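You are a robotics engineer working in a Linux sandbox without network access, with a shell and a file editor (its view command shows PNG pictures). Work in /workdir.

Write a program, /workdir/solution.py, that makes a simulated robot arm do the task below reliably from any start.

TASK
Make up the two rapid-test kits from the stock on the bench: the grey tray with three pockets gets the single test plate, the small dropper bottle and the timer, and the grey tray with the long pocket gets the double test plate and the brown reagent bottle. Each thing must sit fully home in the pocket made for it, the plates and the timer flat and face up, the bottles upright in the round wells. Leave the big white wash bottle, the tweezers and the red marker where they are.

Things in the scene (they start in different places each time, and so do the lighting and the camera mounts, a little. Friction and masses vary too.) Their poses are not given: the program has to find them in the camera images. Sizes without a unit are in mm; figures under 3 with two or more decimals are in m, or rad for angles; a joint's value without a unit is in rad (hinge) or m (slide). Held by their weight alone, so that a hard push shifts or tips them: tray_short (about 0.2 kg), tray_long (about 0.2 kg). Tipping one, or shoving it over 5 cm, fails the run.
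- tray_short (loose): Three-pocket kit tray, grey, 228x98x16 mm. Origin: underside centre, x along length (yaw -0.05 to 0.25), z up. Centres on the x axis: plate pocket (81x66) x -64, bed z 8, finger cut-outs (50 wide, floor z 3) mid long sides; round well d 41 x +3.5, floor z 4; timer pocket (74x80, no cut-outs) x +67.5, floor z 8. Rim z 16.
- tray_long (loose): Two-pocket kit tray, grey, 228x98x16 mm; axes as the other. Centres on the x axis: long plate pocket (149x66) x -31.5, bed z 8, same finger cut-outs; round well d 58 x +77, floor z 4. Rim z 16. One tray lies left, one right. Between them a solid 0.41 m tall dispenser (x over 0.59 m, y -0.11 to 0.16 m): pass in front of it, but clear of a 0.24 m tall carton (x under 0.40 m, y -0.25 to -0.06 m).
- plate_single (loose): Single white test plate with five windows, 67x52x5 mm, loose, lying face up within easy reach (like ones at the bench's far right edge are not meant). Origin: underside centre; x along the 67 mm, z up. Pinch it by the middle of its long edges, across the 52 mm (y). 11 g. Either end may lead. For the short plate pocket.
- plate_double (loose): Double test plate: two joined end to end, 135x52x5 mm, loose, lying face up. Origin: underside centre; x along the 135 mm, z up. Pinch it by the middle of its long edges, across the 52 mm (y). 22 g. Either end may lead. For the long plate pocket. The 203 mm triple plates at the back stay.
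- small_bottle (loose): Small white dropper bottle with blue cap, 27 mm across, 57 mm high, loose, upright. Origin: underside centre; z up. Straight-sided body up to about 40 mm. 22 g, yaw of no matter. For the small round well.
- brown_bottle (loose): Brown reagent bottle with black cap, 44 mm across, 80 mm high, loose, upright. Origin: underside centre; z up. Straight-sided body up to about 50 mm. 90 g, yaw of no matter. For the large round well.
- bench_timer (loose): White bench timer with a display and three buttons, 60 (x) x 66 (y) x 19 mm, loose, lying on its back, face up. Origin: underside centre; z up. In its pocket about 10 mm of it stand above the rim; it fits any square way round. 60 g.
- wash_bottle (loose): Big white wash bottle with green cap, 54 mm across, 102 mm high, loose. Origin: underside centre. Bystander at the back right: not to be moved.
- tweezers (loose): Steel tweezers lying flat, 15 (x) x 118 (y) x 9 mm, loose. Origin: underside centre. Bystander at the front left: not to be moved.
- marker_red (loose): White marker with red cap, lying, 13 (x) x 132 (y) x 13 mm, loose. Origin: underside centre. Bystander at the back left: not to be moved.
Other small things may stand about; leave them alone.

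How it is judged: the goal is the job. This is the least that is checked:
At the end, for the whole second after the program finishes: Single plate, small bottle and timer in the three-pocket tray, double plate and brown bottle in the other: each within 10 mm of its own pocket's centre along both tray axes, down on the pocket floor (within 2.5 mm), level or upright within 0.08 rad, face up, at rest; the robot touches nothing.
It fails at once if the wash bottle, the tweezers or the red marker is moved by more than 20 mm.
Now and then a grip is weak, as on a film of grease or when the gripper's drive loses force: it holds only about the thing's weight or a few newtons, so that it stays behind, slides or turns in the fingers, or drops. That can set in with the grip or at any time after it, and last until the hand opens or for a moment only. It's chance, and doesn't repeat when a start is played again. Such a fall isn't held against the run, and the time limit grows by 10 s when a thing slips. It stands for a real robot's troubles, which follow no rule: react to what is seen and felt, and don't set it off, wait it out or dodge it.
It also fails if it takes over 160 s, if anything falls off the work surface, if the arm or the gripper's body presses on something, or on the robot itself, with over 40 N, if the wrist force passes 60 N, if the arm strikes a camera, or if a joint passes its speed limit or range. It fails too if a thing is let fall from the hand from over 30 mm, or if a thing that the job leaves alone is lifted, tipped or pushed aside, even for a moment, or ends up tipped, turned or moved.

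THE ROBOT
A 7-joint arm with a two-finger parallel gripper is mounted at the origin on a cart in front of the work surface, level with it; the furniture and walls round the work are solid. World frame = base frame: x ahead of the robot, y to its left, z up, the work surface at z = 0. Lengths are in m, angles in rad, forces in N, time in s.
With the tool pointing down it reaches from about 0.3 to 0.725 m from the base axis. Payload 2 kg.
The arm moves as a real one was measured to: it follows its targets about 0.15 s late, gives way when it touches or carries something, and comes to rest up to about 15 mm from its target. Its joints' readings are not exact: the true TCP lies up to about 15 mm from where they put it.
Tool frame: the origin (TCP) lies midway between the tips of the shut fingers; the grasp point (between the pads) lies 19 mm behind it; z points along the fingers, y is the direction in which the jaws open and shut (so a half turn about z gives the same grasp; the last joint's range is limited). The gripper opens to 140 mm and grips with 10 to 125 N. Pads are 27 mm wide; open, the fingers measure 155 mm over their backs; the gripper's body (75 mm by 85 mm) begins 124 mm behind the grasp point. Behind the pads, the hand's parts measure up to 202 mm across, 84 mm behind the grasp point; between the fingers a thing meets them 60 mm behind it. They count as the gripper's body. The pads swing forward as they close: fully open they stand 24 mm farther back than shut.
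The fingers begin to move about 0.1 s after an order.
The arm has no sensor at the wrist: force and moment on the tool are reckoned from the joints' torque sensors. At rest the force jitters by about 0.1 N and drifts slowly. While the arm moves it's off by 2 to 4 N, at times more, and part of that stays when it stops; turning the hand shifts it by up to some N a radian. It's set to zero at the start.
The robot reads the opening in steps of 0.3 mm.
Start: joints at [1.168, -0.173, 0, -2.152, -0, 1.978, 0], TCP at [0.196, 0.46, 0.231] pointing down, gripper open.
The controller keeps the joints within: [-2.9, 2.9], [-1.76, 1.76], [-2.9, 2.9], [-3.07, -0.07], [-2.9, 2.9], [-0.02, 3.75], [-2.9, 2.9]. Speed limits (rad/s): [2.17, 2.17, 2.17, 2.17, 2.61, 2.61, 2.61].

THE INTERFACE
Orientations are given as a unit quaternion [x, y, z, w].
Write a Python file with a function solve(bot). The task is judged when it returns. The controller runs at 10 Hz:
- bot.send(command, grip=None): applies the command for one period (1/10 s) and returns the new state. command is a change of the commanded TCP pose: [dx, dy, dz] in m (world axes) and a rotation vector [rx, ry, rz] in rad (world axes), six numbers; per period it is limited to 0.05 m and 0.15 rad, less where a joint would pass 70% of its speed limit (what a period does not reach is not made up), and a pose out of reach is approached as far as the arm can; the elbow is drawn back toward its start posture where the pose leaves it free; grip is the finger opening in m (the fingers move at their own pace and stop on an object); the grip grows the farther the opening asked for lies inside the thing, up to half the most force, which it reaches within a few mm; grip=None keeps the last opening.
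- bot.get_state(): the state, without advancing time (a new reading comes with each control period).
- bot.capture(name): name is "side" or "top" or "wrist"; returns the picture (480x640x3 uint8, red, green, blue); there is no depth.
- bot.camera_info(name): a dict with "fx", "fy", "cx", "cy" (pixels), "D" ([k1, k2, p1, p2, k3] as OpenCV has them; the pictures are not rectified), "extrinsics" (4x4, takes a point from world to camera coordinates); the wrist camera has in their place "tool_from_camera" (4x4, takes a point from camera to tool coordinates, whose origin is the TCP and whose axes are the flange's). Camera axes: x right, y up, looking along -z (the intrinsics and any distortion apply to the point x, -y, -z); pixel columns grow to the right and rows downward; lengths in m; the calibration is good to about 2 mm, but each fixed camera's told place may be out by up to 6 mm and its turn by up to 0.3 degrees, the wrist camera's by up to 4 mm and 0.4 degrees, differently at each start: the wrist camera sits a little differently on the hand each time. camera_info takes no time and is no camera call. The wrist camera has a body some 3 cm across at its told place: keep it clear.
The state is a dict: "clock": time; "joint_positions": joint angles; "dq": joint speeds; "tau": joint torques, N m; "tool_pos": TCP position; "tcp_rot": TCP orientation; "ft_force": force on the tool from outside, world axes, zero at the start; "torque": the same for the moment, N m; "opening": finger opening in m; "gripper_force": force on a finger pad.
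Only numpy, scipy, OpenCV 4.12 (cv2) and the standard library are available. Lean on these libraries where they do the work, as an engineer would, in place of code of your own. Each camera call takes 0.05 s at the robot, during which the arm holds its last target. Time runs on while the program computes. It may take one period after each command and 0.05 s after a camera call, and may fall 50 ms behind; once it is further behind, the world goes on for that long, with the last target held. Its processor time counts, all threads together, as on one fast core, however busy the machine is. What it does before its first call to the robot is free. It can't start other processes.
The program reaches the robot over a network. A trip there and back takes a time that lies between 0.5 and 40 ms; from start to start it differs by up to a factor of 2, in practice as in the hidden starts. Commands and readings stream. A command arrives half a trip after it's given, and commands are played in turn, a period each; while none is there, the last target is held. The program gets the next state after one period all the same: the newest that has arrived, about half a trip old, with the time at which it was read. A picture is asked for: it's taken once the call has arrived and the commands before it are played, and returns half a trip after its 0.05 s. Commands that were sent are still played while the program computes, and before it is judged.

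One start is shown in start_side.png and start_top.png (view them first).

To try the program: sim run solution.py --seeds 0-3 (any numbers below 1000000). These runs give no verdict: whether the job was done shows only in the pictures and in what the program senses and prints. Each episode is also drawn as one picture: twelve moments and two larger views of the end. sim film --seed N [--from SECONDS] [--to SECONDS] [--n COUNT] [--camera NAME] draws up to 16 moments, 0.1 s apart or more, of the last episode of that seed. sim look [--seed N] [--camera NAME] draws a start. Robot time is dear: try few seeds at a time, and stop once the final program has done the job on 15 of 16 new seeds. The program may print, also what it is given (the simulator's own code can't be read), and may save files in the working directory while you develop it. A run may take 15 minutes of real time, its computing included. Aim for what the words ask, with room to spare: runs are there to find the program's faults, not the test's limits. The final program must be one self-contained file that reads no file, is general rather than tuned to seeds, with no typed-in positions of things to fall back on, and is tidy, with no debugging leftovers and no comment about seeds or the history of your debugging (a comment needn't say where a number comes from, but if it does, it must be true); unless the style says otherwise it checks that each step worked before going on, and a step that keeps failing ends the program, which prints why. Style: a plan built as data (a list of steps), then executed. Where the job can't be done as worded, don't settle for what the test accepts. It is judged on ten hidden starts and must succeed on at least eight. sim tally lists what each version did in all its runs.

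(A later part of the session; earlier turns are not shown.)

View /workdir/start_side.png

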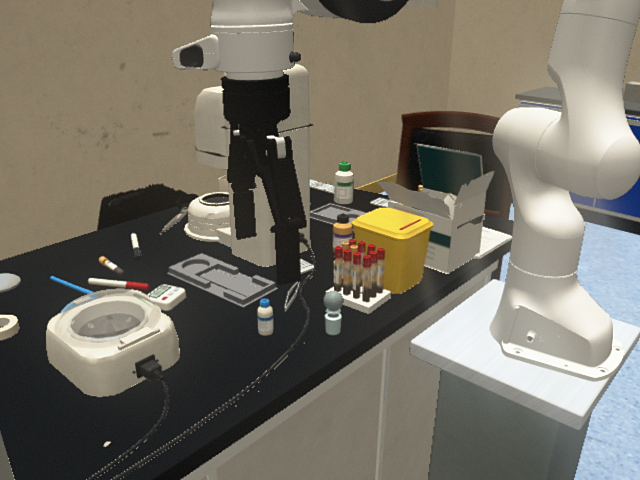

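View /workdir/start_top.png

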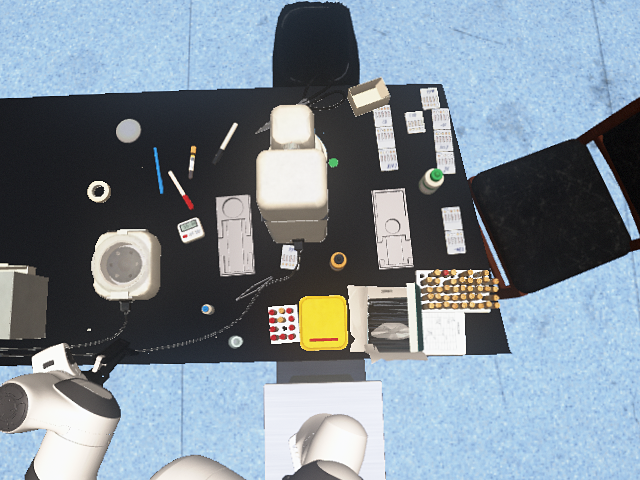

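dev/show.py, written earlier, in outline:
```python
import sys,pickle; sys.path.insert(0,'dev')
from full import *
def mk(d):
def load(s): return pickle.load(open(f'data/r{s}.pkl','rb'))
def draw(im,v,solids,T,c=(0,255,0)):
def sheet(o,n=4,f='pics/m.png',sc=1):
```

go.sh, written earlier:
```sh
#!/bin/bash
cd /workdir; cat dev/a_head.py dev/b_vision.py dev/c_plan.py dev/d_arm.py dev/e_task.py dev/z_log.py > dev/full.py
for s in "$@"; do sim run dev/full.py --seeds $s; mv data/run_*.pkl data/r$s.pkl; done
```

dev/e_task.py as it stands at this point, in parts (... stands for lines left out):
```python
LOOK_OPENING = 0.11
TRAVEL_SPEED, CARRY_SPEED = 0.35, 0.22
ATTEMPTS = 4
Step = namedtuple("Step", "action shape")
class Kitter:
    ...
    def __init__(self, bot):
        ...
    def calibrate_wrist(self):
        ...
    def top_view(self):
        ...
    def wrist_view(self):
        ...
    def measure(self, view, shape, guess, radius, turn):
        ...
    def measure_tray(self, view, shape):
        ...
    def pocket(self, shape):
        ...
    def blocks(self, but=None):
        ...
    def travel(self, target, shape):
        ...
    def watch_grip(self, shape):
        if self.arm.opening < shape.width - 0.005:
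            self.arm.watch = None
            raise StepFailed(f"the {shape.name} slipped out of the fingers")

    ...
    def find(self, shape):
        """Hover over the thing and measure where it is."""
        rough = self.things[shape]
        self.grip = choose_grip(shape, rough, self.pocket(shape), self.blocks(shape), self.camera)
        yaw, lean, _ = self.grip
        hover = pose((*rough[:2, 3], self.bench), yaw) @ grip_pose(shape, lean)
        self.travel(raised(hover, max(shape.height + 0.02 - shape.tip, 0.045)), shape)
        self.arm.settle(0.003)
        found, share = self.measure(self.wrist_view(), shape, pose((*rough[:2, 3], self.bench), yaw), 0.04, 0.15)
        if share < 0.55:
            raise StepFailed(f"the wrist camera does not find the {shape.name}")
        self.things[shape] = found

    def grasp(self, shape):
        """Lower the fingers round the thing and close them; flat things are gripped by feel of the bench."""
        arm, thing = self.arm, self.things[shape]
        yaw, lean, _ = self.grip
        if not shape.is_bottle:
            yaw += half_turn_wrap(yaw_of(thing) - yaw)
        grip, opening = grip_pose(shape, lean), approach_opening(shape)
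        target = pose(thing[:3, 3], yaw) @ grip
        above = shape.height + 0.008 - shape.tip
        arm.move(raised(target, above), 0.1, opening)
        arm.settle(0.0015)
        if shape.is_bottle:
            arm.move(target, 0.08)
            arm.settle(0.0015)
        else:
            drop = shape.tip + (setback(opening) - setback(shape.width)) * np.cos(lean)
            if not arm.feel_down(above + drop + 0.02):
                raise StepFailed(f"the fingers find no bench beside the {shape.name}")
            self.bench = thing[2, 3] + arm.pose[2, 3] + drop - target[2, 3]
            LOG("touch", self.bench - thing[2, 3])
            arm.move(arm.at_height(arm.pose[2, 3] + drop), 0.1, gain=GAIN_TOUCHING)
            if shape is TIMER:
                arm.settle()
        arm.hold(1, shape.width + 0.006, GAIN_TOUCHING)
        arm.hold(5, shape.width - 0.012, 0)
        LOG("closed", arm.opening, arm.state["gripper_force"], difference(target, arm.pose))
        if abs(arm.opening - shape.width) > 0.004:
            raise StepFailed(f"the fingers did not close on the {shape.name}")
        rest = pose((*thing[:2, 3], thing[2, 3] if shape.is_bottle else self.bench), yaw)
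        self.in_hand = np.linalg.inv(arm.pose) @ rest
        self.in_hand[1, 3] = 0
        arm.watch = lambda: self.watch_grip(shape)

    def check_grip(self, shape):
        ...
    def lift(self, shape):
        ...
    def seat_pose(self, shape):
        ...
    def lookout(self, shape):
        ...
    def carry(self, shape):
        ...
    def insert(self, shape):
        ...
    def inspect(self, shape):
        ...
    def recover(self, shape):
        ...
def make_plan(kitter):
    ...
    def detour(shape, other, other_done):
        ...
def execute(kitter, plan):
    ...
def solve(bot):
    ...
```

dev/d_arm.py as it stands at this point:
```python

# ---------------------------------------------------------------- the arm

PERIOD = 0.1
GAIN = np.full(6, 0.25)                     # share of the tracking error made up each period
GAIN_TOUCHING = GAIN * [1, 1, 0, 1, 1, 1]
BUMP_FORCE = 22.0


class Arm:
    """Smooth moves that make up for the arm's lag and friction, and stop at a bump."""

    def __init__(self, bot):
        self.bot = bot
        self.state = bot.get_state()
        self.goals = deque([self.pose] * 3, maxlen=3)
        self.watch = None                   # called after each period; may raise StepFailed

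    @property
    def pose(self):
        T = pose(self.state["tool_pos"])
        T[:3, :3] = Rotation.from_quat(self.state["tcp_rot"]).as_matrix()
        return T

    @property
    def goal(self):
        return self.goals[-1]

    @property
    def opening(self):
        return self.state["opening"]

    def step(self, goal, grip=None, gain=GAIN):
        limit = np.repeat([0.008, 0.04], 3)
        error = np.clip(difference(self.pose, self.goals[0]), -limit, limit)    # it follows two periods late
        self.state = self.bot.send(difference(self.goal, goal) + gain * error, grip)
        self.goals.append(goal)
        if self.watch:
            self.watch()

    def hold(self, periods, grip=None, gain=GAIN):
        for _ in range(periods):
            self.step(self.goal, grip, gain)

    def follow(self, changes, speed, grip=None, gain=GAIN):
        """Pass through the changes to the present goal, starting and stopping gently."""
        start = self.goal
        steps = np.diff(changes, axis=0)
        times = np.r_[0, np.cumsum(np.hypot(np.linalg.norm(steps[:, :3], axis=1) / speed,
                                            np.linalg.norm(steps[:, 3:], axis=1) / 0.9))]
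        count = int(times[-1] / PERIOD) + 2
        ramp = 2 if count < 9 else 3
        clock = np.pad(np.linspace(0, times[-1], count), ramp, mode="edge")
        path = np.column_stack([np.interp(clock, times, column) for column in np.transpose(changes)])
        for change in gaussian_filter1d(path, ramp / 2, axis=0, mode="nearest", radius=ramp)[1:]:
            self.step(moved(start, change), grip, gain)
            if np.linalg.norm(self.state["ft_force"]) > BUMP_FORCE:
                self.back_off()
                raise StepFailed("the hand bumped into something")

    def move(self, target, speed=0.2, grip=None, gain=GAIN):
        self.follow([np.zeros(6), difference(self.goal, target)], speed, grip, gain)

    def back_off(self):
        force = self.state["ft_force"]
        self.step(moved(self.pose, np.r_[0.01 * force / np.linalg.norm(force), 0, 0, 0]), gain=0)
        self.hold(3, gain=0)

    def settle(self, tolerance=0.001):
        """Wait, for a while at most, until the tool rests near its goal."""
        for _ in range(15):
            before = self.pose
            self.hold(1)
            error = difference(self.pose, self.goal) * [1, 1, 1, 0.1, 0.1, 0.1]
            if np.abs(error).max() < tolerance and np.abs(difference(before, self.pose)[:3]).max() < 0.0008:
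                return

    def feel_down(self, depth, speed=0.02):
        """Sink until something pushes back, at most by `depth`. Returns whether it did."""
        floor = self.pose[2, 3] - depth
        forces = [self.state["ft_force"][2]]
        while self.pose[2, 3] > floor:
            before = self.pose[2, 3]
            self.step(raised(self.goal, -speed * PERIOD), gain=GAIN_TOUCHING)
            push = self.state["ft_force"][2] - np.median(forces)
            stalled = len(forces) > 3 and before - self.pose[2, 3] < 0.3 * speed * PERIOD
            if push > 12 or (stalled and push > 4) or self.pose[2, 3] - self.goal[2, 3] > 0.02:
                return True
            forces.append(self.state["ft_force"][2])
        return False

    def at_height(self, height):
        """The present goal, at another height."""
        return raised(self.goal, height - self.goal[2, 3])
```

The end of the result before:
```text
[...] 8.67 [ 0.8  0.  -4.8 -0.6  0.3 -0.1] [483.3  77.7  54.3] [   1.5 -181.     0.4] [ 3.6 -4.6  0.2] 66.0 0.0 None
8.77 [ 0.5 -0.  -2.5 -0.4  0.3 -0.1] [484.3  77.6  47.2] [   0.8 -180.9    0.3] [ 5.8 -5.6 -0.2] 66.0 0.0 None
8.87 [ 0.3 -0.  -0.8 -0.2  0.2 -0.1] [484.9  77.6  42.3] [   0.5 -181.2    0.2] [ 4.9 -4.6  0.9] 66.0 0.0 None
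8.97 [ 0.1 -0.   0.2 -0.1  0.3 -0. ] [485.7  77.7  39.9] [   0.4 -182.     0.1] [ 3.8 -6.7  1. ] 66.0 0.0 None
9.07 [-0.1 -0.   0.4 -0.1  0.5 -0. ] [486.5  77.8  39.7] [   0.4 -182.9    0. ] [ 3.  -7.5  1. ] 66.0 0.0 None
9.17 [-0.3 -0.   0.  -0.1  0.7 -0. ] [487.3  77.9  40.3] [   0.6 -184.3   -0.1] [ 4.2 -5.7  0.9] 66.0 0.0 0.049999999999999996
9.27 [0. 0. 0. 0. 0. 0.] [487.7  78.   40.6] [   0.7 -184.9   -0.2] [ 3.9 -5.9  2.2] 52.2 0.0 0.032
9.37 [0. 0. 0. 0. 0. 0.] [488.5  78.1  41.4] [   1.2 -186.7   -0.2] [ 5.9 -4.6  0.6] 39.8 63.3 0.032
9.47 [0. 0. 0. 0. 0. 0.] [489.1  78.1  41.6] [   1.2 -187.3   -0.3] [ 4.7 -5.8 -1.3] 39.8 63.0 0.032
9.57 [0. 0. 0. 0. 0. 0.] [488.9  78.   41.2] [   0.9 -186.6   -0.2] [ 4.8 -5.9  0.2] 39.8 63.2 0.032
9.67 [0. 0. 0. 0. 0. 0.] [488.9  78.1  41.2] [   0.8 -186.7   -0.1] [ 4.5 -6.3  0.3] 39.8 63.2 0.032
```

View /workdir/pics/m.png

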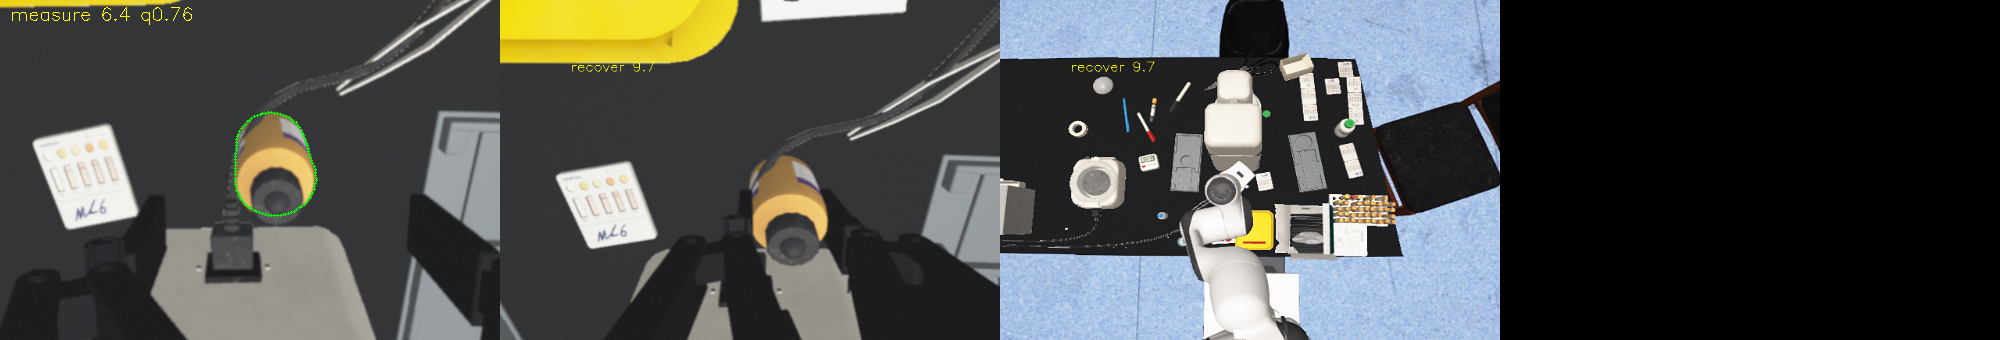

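```bash
cd /workdir; python3 - <<'E'
s=open('dev/e_task.py').read()
s=s.replace("if abs(arm.opening - shape.width) > 0.004:","if not -0.008 < arm.opening - shape.width < 0.003:").replace("shape.width - 0.005:","shape.width - 0.009:").replace("arm.hold(5, shape.width - 0.012, 0)","arm.hold(3, shape.width - 0.016, 0)").replace("shape.height + 0.02 - shape.tip, 0.045","shape.height + 0.025 - shape.tip, 0.045")
open('dev/e_task.py','w').write(s)
s=open('dev/d_arm.py').read()
s=s.replace("GAIN = np.full(6, 0.25) ","GAIN = np.full(6, 0.22) ").replace("        self.watch = None  ","        self.error = np.zeros(6)\n        self.watch = None  ").replace("+ gain * error, grip)","+ gain * (error + 1.7 * (error - self.error)), grip)\n        self.error = error")
open('dev/d_arm.py','w').write(s)
E
dev/go.sh 0;  python3 dev/show.py 0 all
```

View /workdir/pics/m.png

```text
seed 0: ran (80.87 s, 4.36 s of it while the program computed)
  peaks (forces smoothed over 0.04 s; joint_speed as a share of its limit): {'wrist_N': 10.12, 'joint_speed': 0.47}
  printed:
      0.0 find brown bottle 
        measure brown bottle q0.81 [483.2  78.1  14.4] d [ 3.2 -1.9 14.4  0.   0.  -0. ]
      6.0 grasp brown bottle [0.0, 0.18, 0.0]
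        closed 0.0401 63.2044 [ 1.9  0.4  0.8  0.8 -3.5  0. ]
      9.1 lift brown bottle 
        in hand brown bottle q0.72 [478.6  77.   56. ] d [-2.7 -0.9  0.2 -0.  27.  -0.2]
     10.2 carry brown bottle 
        in hand brown bottle q0.46 [ 573.3 -193.6   38.7] d [ 0.2 -0.2  1.4  0.  19.7 -0.1]
        measure tray q0.99 [ 586.7 -202.4    2.6] d [ 9.6 -7.6  2.6  0.   0.   6. ]
     13.0 insert brown bottle 
        in hand brown bottle q0.46 [ 662.  -189.5   28.4] d [ 0.1 -0.2  1.7 -0.  17.5  0.8]
        seat True [-2.8  1.  14.7  0.7 -0.3  0. ]
     18.2 inspect brown bottle 
        inspect brown bottle q0.47 [ 667.5 -189.8    8.6] d [ 4.9 -0.4  2.   0.   0.   0. ]
     18.6 find double plate 
        measure double plate q0.99 [ 585.  -361.7    5.4] d [  2.5 -10.2   5.4   0.    0.   -2.2]
     20.8 grasp double plate [0.24, 0.12, 0.17]
        touch 0.0027
        closed 0.0476 63.8551 [  4.   -4.1   2.9  -5.6 -12.8  -4.6]
     23.9 lift double plate 
        in hand double plate q1.00 [ 583.2 -359.    46.2] d [  1.1   0.5  -3.5  -0.  -15.1  -5.6]
     24.9 carry double plate 
        in hand double plate q1.00 [ 556.2 -208.9   41.7] d [  2.3   0.8  -5.1  -0.  -15.   -5.8]
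        measure tray q0.89 [ 583.  -203.9    2.8] d [-3.7 -1.6  0.1  0.   0.   1.8]
     27.4 insert double plate 
        in hand double plate q0.84 [ 552.4 -207.5   30.1] d [-0.5  1.7  3.5 -0.  69.2 12. ]
        seat True [ 0.2  0.   4.5  1.1 -1.4  0. ]
     31.1 inspect double plate 
        inspect double plate q0.85 [ 553.6 -209.3    9.1] d [ 1.7 -0.  -1.7  0.   0.  -7.3]
     31.5 find timer 
        measure timer q0.94 [576.4 364.    7.4] d [ 5.4  1.  -0.7  0.   0.  69.6]
     35.5 grasp timer [0.18, 0.12, -0.05]
        touch -0.0001
        closed 0.0585 64.4351 [ 0.4  0.2  2.4  1.3 -2.3 -0.2]
     41.0 lift timer 
        in hand timer q0.97 [572.7 361.   49. ] d [ -0.2  -0.6   2.7  -0.  -63.1  -2. ]
     42.1 carry timer 
        in hand timer q0.74 [568.7 232.   44.7] d [  2.1   0.4  -0.8   0.  -31.8   4.3]
        measure tray q0.98 [584.8 230.5   3.2] d [11.4 -0.9  3.2  0.   0.   7.9]
     44.0 insert timer 
        in hand timer q0.94 [657.  227.8  24.1] d [  3.9   0.6  -1.6  -0.  140.1   0.8]
        seat True [-1.3  0.   2.1  1.3 -0.2  2.8]
     48.9 inspect timer 
        inspect timer q0.88 [651.3 231.6  22.8] d [-1.   3.8 11.6  0.   0.   1.1]
     49.3 find single plate 
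        measure single plate q1.00 [505.3 -48.7   3.3] d [ 6.8 -5.2 -4.   0.   0.  51.4]
     53.0 grasp single plate [0.15, -0.06, -0.04]
        touch 0.003
        closed 0.0476 63.7281 [  6.7  -2.9   3.7  -4.5 -15.2   1.2]
     57.4 lift single plate 
        in hand single plate q1.00 [501.8 -49.   45.4] d [ 1.5  0.4 -3.  -0.  -3.7  6.4]
     58.5 carry single plate 
        in hand single plate q1.00 [523.5 234.6  40. ] d [ 2.2  0.2 -4.9  0.  -4.8  5.6]
        measure tray q1.00 [580.8 229.9   1.2] d [-4.  -0.6 -2.   0.   0.   3.3]
     61.7 insert single plate 
        in hand single plate q1.00 [520.  232.5  19. ] d [ 2.2  0.2 -4.6  0.  -8.8  5.4]
        seat True [-1.7 -0.7  5.   2.  -3.3 -0.4]
     66.6 inspect single plate 
        inspect single plate q1.00 [518.5 231.4   9. ] d [ 1.7 -0.8 -0.2  0.   0.  -0.8]
     67.0 find small bottle 
        measure small bottle q0.89 [369.1 308.1  13.4] d [ 4.6  1.6  7.   0.   0.  -0. ]
     69.0 grasp small bottle [0.0, 0.18, -0.15]
        closed 0.0222 61.9922 [ 1.3  1.3 -0.  -0.6 -0.1 -0.4]
     71.6 lift small bottle 
        in hand small bottle q0.69 [366.9 305.7  56. ] d [-1.4 -0.8 -0.4 -0.  10.4 -0.3]
     72.7 carry small bottle 
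        in hand small bottle q0.58 [578.5 230.   38.2] d [ 1.  -0.3 -0.1  0.  -5.4 -0.3]
        measure tray q1.00 [580.3 230.8   3.1] d [-0.4  0.9  1.9  0.   0.  -7. ]
     75.3 insert small bottle 
        in hand small bottle q0.78 [583.5 230.1  27.9] d [ 0.4 -0.3  0.8 -0.  16.5 -0. ]
        seat True [ 0.9  0.7 11.6  1.1  2.2  0.9]
     79.1 inspect small bottle 
        inspect small bottle q0.28 [581.9 230.3   7. ] d [-1.9 -0.3 -0.1  0.   0.   0. ]
seed 0 drawn, picture: /workdir/pics/film_23_0.png
1 run
```

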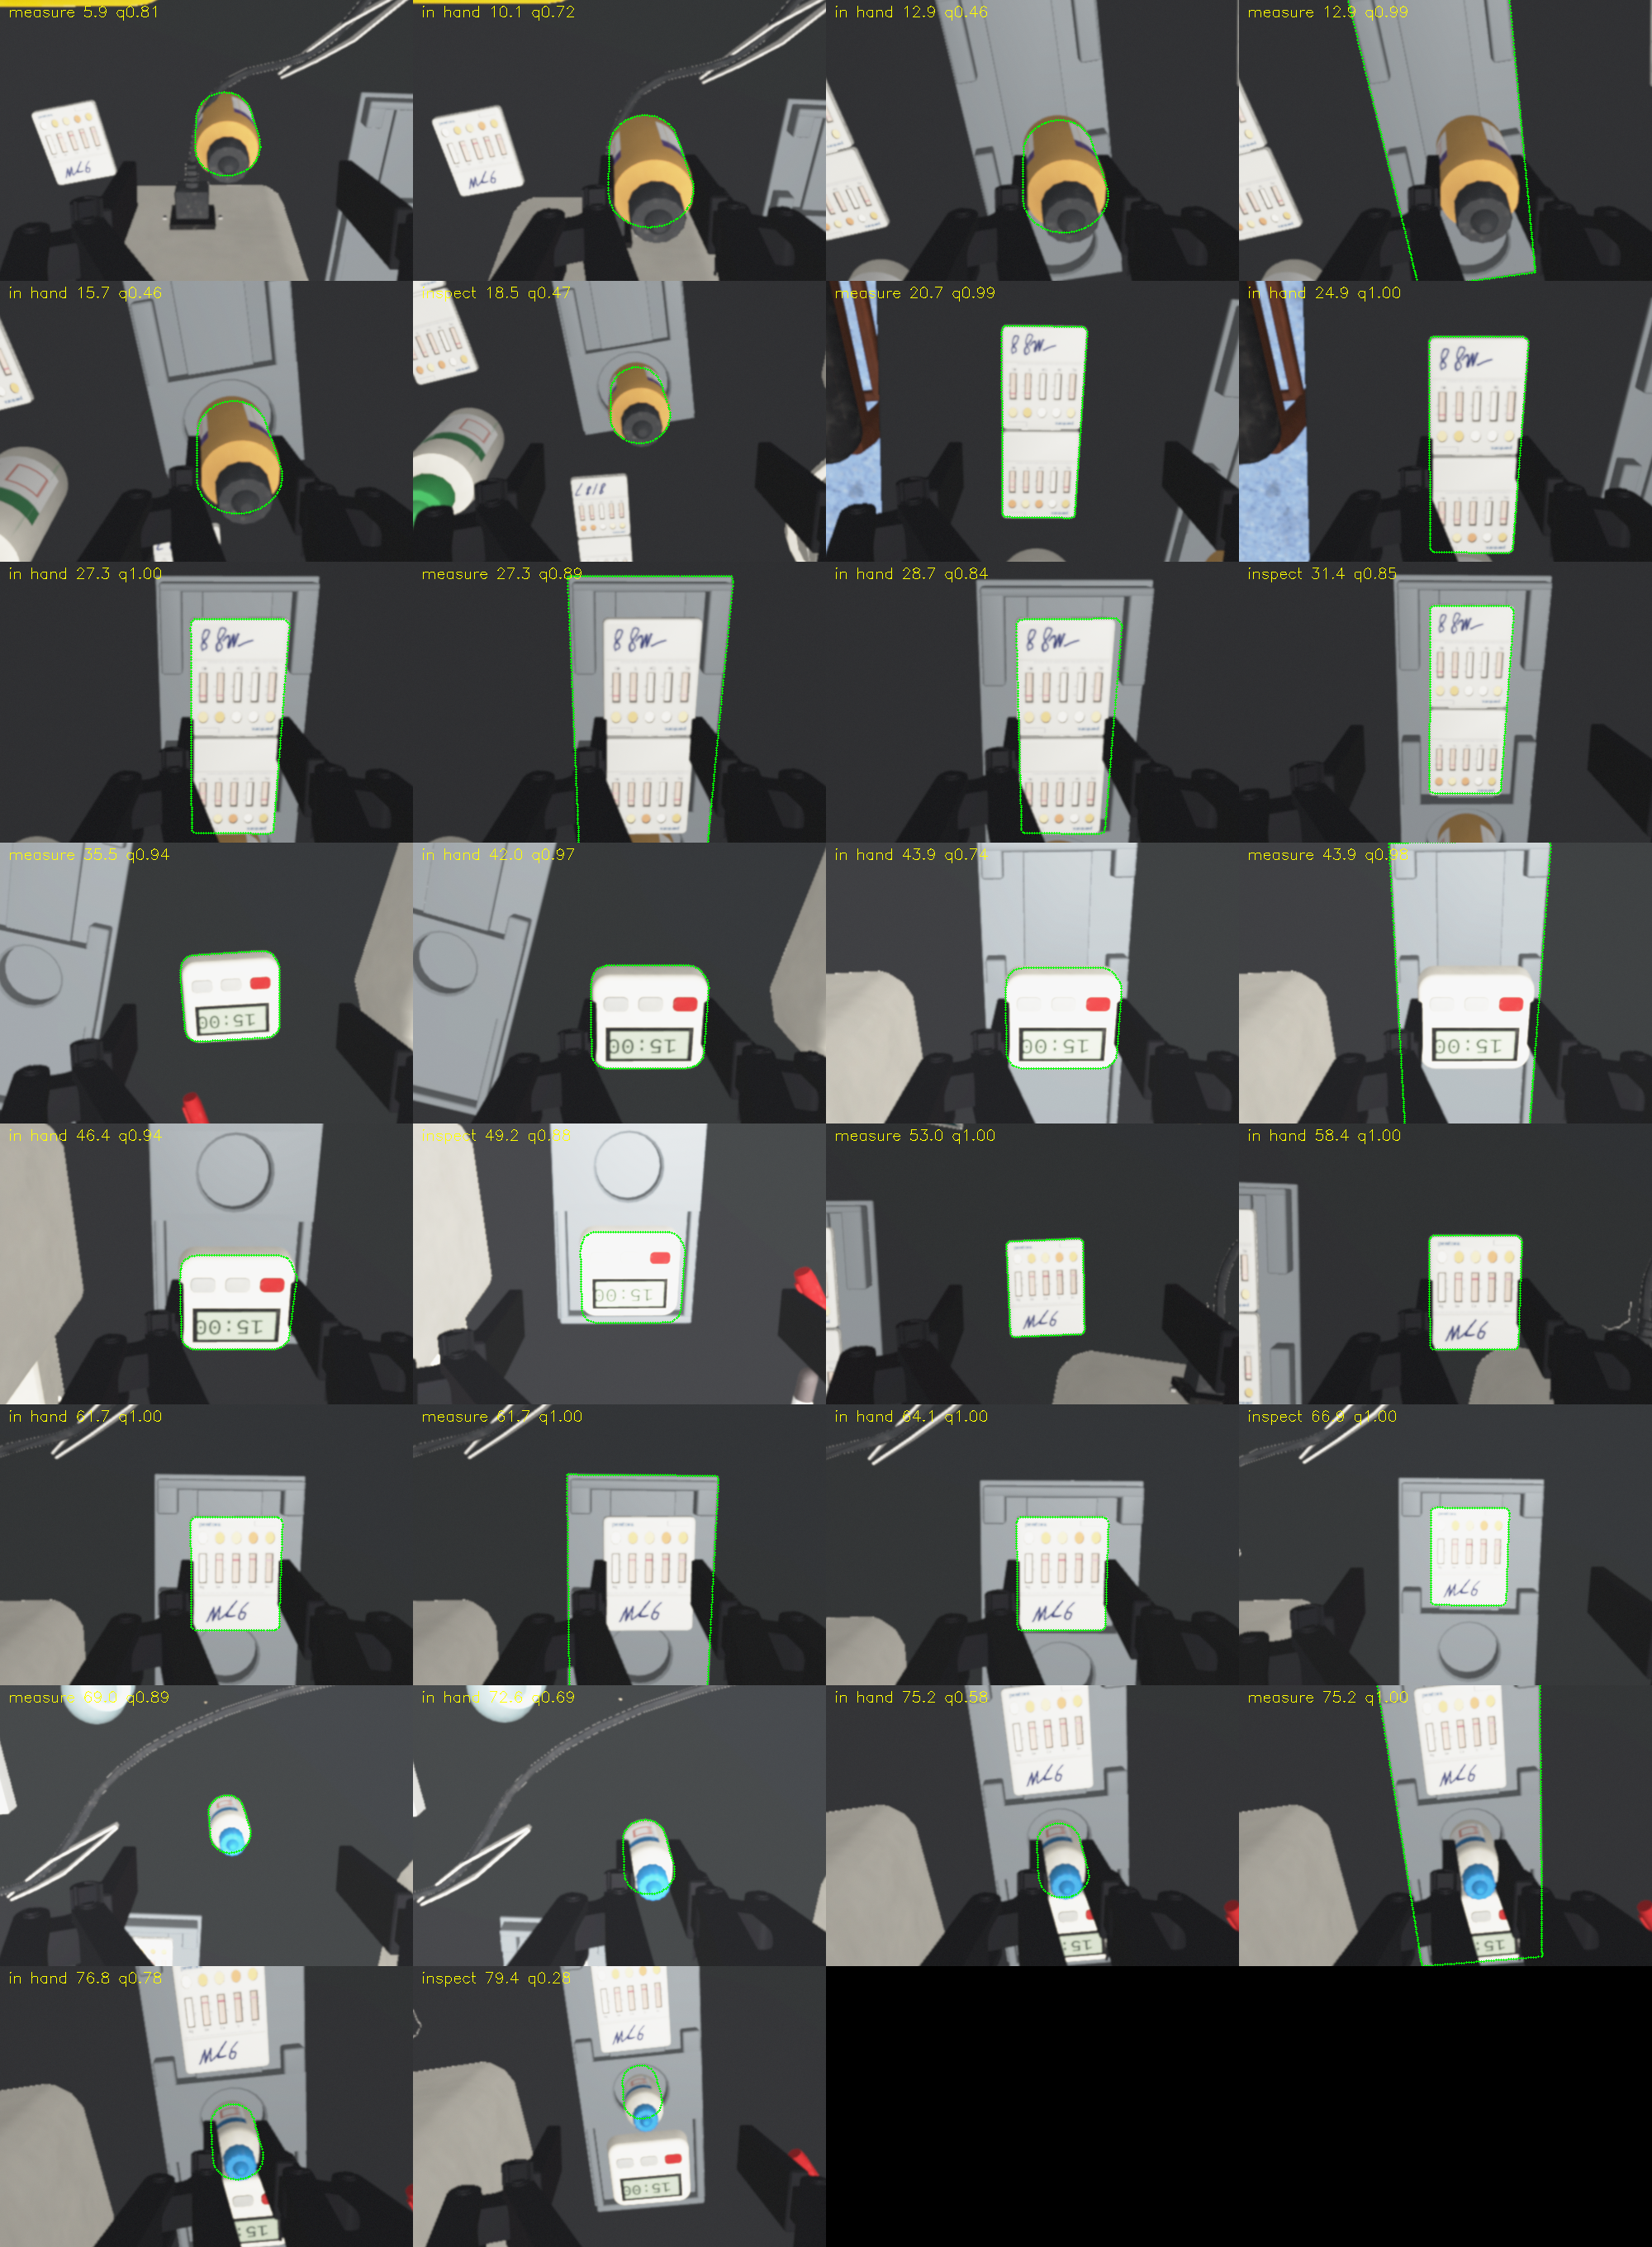

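```bash
cd /workdir; python3 dev/show.py 0 trace 54.6 58; python3 dev/show.py 0 trace 63.5 66;  cat > dev/t5.py <<'E'
import sys,pickle; sys.path.insert(0,'dev')
from show import *
np.set_printoptions(precision=1,suppress=True,linewidth=200)
L,S=load(0); o=[]
for tag,t,a in L:
    if tag in('measure','inspect') and a[0] in('brown bottle','small bottle','timer'):
        v=mk(a[4]); T=a[2].copy(); sh=SH[a[0]]
        cam=np.linalg.inv(v.from_world)[:3,3]
        c=v.project(apply(T,[[0,0,sh.height/2]]))[0].astype(int)
        o.append(cv2.resize(v.image[c[1]-75:c[1]+75,c[0]-75:c[0]+75,::-1],None,fx=4,fy=4,interpolation=cv2.INTER_CUBIC))
d=pickle.load(open('data/s7.pkl','rb'))['side'][1]; o.append(cv2.resize(d[250:325,130:205,::-1],None,fx=8,fy=8,interpolation=cv2.INTER_CUBIC))
d=pickle.load(open('data/s0.pkl','rb'))['side'][1]; o.append(cv2.resize(d[275:350,225:300,::-1],None,fx=8,fy=8,interpolation=cv2.INTER_CUBIC))
d=pickle.load(open('data/s8.pkl','rb'))['side'][1]; o.append(cv2.resize(d[275:350,225:300,::-1],None,fx=8,fy=8,interpolation=cv2.INTER_CUBIC))
sheet(o,3)
D=[pickle.load(open(f'data/s{s}.pkl','rb'))['wrist'] for s in range(16)]
for inner,th,hw in ((0,7.5,13.5),(0.7,7.5,13.5),(0,8.5,13.5),(0,7.5,13),(0.7,7,13),(0.7,7.5,13),(0.7,6.5,13.5),(0.7,7.5,12.5)):
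    r=[]
    for i,im in D:
        c=np.array(list(product((-hw/1e3,hw/1e3),(.07+inner/1e3,.07+(inner+th)/1e3),(-.024,-.054))))
        T,q=fit(View(im,i,i['tool_from_camera']),[c,c*[1,-1,1]],np.eye(4),[.004,.004,.004,0,0,.01],-1,(14,7,3,2))
        r.append(np.r_[difference(np.eye(4),T)*1000,q*100])
    print(inner,th,hw,np.mean(r,0),np.std(r,0))
E
python3 dev/t5.py
```

View /workdir/pics/m.png

```text
54.60 [-0.7 -0.2 -0.3 -1.   1.7  0.6] [508.2 -47.8  16.2] [ -2.5  51.7 194.6] [ 3.9 -2.1 -0.9] 74.1 0.0 None
54.70 [-0.7 -0.2 -0.3 -1.1  1.7  0.7] [508.  -47.7  16.1] [ -1.8  51.9 194.5] [ 4.1 -2.4 -0.7] 74.1 0.0 None
54.80 [-0.6 -0.3 -0.2 -1.3  1.5  0.6] [507.6 -47.4  15.8] [ -1.1  52.6 194.5] [ 3.5 -2.2 -0.5] 74.1 0.0 None
54.90 [-0.4 -0.4 -0.1 -1.4  1.2  0.6] [507.2 -47.1  15.5] [ -0.5  53.2 194.7] [ 3.3 -1.4 -0.9] 74.1 0.0 None
55.00 [-0.3 -0.5 -0.  -1.5  1.1  0.5] [506.8 -46.9  15.2] [  0.1  53.7 194.8] [ 2.5 -2.  -1.9] 74.1 0.0 None
55.10 [-0.2 -0.5  0.  -1.6  1.   0.5] [506.7 -47.   15.2] [  0.1  53.9 195.3] [ 3.1 -2.4 -1.9] 74.1 0.0 None
55.20 [-0.3 -0.4 -0.  -1.4  1.1  0.2] [506.6 -47.4  15.1] [ -0.8  54.2 196.6] [ 3.6 -2.5 -2. ] 74.1 0.0 None
55.30 [-0.3 -0.1 -0.  -0.9  1.  -0.4] [506.6 -47.8  15.1] [ -2.   54.5 198.2] [ 4.7 -1.7 -2.2] 74.1 0.0 None
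55.40 [-0.3 -0.  -0.  -0.6  1.  -0.9] [506.5 -48.2  15.1] [ -2.9  54.7 199.8] [ 4.7 -1.4 -1.6] 74.1 0.0 None
55.50 [-0.3 -0.  -2.  -0.4  1.  -1.2] [506.4 -48.3  15. ] [ -3.5  55.1 201.1] [ 4.9 -2.  -1.4] 74.1 0.0 None
55.60 [-0.2 -0.  -2.  -0.4  0.8 -1.4] [506.  -48.3  14.7] [ -3.6  56.  202.1] [ 5.5 -2.7 -1.3] 74.1 0.0 None
55.70 [-0.  -0.1 -2.  -0.6  0.4 -1.5] [504.9 -48.2  13.4] [ -3.3  58.6 202.7] [ 4.  -5.1 -0.8] 74.1 0.0 None
55.80 [ 0.4 -0.2 -2.  -0.7 -0.8 -1.5] [503.5 -48.2  11.4] [ -2.8  62.6 202.9] [ 3.9 -4.8 -1.6] 74.1 0.0 None
55.90 [ 0.8 -0.1 -2.  -0.7 -2.2 -1.4] [502.2 -48.2   9.3] [ -2.3  66.9 203.2] [ 4.5 -2.7 -1.5] 74.1 0.0 None
56.00 [ 1.2 -0.1 -2.  -0.7 -3.2 -1.4] [500.9 -48.3   7.3] [ -1.8  70.8 203.4] [ 5.  -4.  -0.3] 74.1 0.0 None
56.10 [ 1.4 -0.1 -2.  -0.7 -4.  -1.4] [499.8 -48.3   5.6] [ -1.4  74.1 203.7] [ 4.8 -4.9 -2.1] 74.1 0.0 None
56.20 [ 1.6 -0.1 -2.  -0.8 -4.5 -1.6] [499.7 -48.3   4.1] [ -1.4  74.6 204. ] [ 3.4 -5.1 -3.3] 74.1 0.0 None
56.30 [ 1.2 -0.1 -2.  -0.7 -3.5 -1.7] [500.9 -48.4   2.4] [ -2.1  71.7 204.4] [ 4.7 -3.5 -1. ] 74.1 0.0 None
56.40 [ 0.5 -0.  -2.  -0.5 -1.6 -1.7] [501.2 -48.4   2. ] [ -3.   71.2 202.3] [ 1.6 -3.3  5.8] 74.1 3.5 None
56.50 [ 0.8 -0.1  0.3 -0.1 -2.4 -0.4] [501.2 -48.4   2. ] [ -3.7  71.2 200.3] [ 2.6 -3.9  5.8] 74.1 3.2 None
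56.60 [ 0.8 -0.1  1.5 -0.  -2.5  0. ] [501.3 -48.4   2. ] [ -3.9  71.  198.7] [ 2.4 -3.3  6.2] 74.1 3.1 None
56.70 [ 0.8 -0.1  3.3 -0.1 -2.4  0.3] [501.4 -48.4   2. ] [ -3.8  70.7 197.7] [ 1.4 -2.6  6.7] 74.1 3.1 None
56.80 [ 0.8 -0.1  3.3 -0.2 -2.3  0.2] [501.5 -48.4   2. ] [ -3.7  70.5 197. ] [ 0.6 -3.   6.7] 74.1 3.2 None
56.90 [ 0.8 -0.1  1.5 -0.3 -2.3  0.3] [501.6 -48.4   2.1] [ -3.6  70.3 196.3] [-0.3 -3.4  5.8] 74.1 2.5 None
57.00 [ 0.7 -0.1  0.3 -0.3 -2.2  0.4] [501.8 -48.4   2.1] [ -3.5  69.9 195.8] [-0.2 -3.3  4.2] 74.1 1.8 None
57.10 [ 0.7 -0.1  0.  -0.3 -2.1  0.5] [505.8 -48.9   3.1] [ -6.   59.5 196.9] [ 4.  -4.7 -1. ] 74.1 0.0 0.057999999999999996
57.20 [0. 0. 0. 0. 0. 0.] [509.1 -49.4   4.1] [ -8.   51.2 197.6] [ 5.  -4.6 -0.6] 60.2 0.0 0.036
57.30 [0. 0. 0. 0. 0. 0.] [511.  -51.4   5.4] [-11.9  46.9 198.4] [ 4.5 -5.2  1.5] 47.6 63.9 0.036
57.40 [0. 0. 0. 0. 0. 0.] [511.8 -51.6   6. ] [-11.9  45.  198. ] [ 4.3 -2.8 -2.1] 47.6 63.7 0.036
57.50 [-1.8  0.7  0.2  0.9  4.  -0.1] [511.9 -50.5   6. ] [-11.5  45.1 200. ] [ 5.7 -3.1 -1.4] 47.6 63.7 None
57.60 [-1.5 -0.1  2.9  0.7  3.3 -1.4] [512.  -49.7   6. ] [-11.2  45.  201.3] [ 4.3 -4.1 -1.8] 47.6 63.7 None
57.70 [-1.5 -0.1  6.9  0.7  3.4 -1.5] [511.9 -49.5   5.9] [-11.1  45.  201.5] [ 4.  -4.6 -1.3] 47.6 63.7 None
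57.80 [-1.5  0.1  9.7  0.7  3.3 -1.2] [512.  -49.8   6. ] [-11.   44.8 200.8] [ 4.7 -4.5 -1.5] 47.6 63.7 None
57.90 [-1.6  0.3 11.1  0.7  3.5 -0.6] [514.1 -50.3   8.9] [-11.7  39.1 200. ] [ 5.4 -2.9 -2.8] 47.6 63.7 None
58.00 [-2.2  0.5 10.1  0.8  6.8 -0.4] [516.2 -50.4  17.1] [-11.8  34.1 199.6] [ 4.3 -3.6 -2.8] 47.6 63.7 None
63.58 [-0.3 -0.   0.3  0.7 -0.3  0.6] [523.8 231.5  23.4] [-11.5  47.7 -35.6] [ 4.8 -6.3 -0.5] 47.6 63.7 None
63.68 [-0.3 -0.1  0.3  0.4 -0.3  1.1] [523.9 231.8  23.4] [-10.4  47.6 -37.3] [ 5.  -7.3 -0.7] 47.6 63.7 None
63.78 [-0.3 -0.1  0.3  0.5 -0.3  1.1] [523.8 232.   23.2] [-10.   47.6 -38.3] [ 4.5 -7.1 -1.1] 47.6 63.7 None
63.88 [-0.2 -0.1  0.4  0.6 -0.3  1.1] [523.7 232.   23.1] [ -9.8  47.5 -39.1] [ 5.1 -6.7 -1.2] 47.6 63.7 None
63.98 [-0.2 -0.   0.4  0.6 -0.3  1.2] [523.7 232.2  23. ] [ -9.6  47.5 -39.7] [ 5.4 -6.9 -1.1] 47.6 63.7 None
64.08 [-0.2 -0.1  0.4  0.7 -0.3  1.2] [523.7 232.2  23. ] [ -9.5  47.3 -40.5] [ 5.4 -7.  -0.8] 47.6 63.7 None
64.27 [-0.2 -0.  -2.   0.5 -0.1  1.6] [523.5 232.   23.7] [ -8.8  46.8 -40.3] [ 4.3 -6.8 -0.7] 47.6 63.7 None
64.37 [-0.2  0.  -2.   0.4 -0.   1.1] [523.3 232.   23.7] [ -8.5  46.5 -39.7] [ 4.1 -7.4  1.2] 47.6 63.7 None
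64.47 [-0.1  0.  -2.   0.3 -0.   0.8] [522.6 231.7  22.6] [ -8.1  46.6 -38.6] [ 4.8 -5.9  0.9] 47.6 63.7 None
64.57 [ 0.3  0.1 -2.   0.2 -0.1  0.4] [521.7 231.3  21.1] [ -7.9  46.5 -37.6] [ 4.8 -5.9 -0.8] 47.6 63.7 None
64.67 [ 0.5  0.3 -2.   0.2 -0.   0.2] [521.  231.   19.8] [ -7.5  45.9 -36.9] [ 4.7 -5.5 -0.6] 47.6 63.7 None
64.77 [ 0.6  0.3 -2.   0.1  0.3  0.1] [520.7 230.9  18.9] [ -7.   44.9 -36.3] [ 6.  -4.1 -1.2] 47.6 63.7 None
64.87 [ 0.5  0.3 -2.  -0.1  0.6  0.1] [520.6 230.8  18.1] [ -6.6  43.9 -36. ] [ 4.7 -5.4 -0.6] 47.6 63.7 None
64.97 [ 0.5  0.3 -2.  -0.2  0.9  0.1] [520.4 230.8  17.5] [ -6.2  43.2 -35.8] [ 5.4 -4.9 -1.8] 47.6 63.7 None
65.07 [ 0.5  0.3 -2.  -0.2  0.9  0.1] [520.4 230.9  16.3] [ -6.1  43.  -35.6] [ 5.1 -6.2 -0.9] 47.6 63.7 None
65.17 [ 0.5  0.2 -2.  -0.2  0.7  0.1] [520.5 230.9  14.2] [ -5.9  43.3 -35.6] [ 5.  -4.8 -1.1] 47.6 63.7 None
65.27 [ 0.4  0.2 -2.  -0.2  0.5  0.1] [520.9 231.2  13.8] [ -4.8  42.7 -35.5] [ 3.8 -5.2  2.2] 47.6 64.0 None
65.37 [ 0.2  0.1 -2.  -0.7  1.   0.1] [520.9 231.2  13.8] [ -4.5  42.8 -35.3] [ 3.9 -5.4  4.3] 47.6 64.2 None
65.47 [ 0.4  0.1 11.  -0.6  0.7  0.1] [520.9 231.2  13.7] [ -4.5  43.  -35.4] [ 3.7 -5.5  6.1] 47.6 64.4 None
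65.57 [0. 0. 0. 0. 0. 0.] [521.4 231.4  14.1] [ -4.3  42.1 -35.2] [ 4.3 -4.9 -1.7] 47.6 63.8 0.055999999999999994
65.67 [0. 0. 0. 0. 0. 0.] [522.7 232.   15. ] [ -3.7  39.6 -34.9] [ 4.7 -5.2  0.2] 55.7 0.0 0.074
65.77 [0. 0. 0. 0. 0. 0.] [523.7 232.3  15.7] [ -3.3  37.9 -34.9] [ 3.7 -6.9  0. ] 70.1 0.0 0.074
65.87 [0. 0. 0. 0. 0. 0.] [523.7 232.3  15.7] [ -3.5  37.8 -35.1] [ 4.2 -7.4 -0.2] 74.1 0.0 0.074
65.97 [-0.3 -0.1 -0.1 -0.6  1.9  0.1] [523.8 232.3  15.7] [ -3.6  37.7 -35.3] [ 4.7 -7.4 -0.6] 74.1 0.0 None
0 7.5 13.5 [ 2.2 -0.2 -2.7  0.   0.   4.3 52.9] [1.5 1.7 1.7 0.  0.  3.  2.7]
0.7 7.5 13.5 [ 2.8 -0.4 -0.8  0.   0.   3.7 54.1] [1.5 1.7 1.7 0.  0.  2.7 2.4]
0 8.5 13.5 [ 2.2 -0.2 -2.8  0.   0.   3.3 41.8] [1.6 1.7 1.7 0.  0.  5.2 3.1]
0 7.5 13 [ 1.7 -0.2 -2.7  0.   0.   1.7 59.6] [1.5 1.7 1.7 0.  0.  2.9 3.8]
0.7 7 13 [ 2.1 -0.4 -0.8  0.   0.   1.3 66. ] [1.6 1.7 1.7 0.  0.  3.  0.6]
0.7 7.5 13 [ 2.3 -0.4 -0.7  0.   0.   0.3 65.3] [1.6 1.7 1.7 0.  0.  3.3 2.5]
0.7 6.5 13.5 [ 2.3 -0.4 -0.9  0.   0.   2.8 56.8] [1.5 1.7 1.7 0.  0.  3.1 1.4]
0.7 7.5 12.5 [ 2.3 -0.4 -0.7  0.   0.   0.8 61.1] [1.6 1.7 1.7 0.  0.  3.1 1.5]
```

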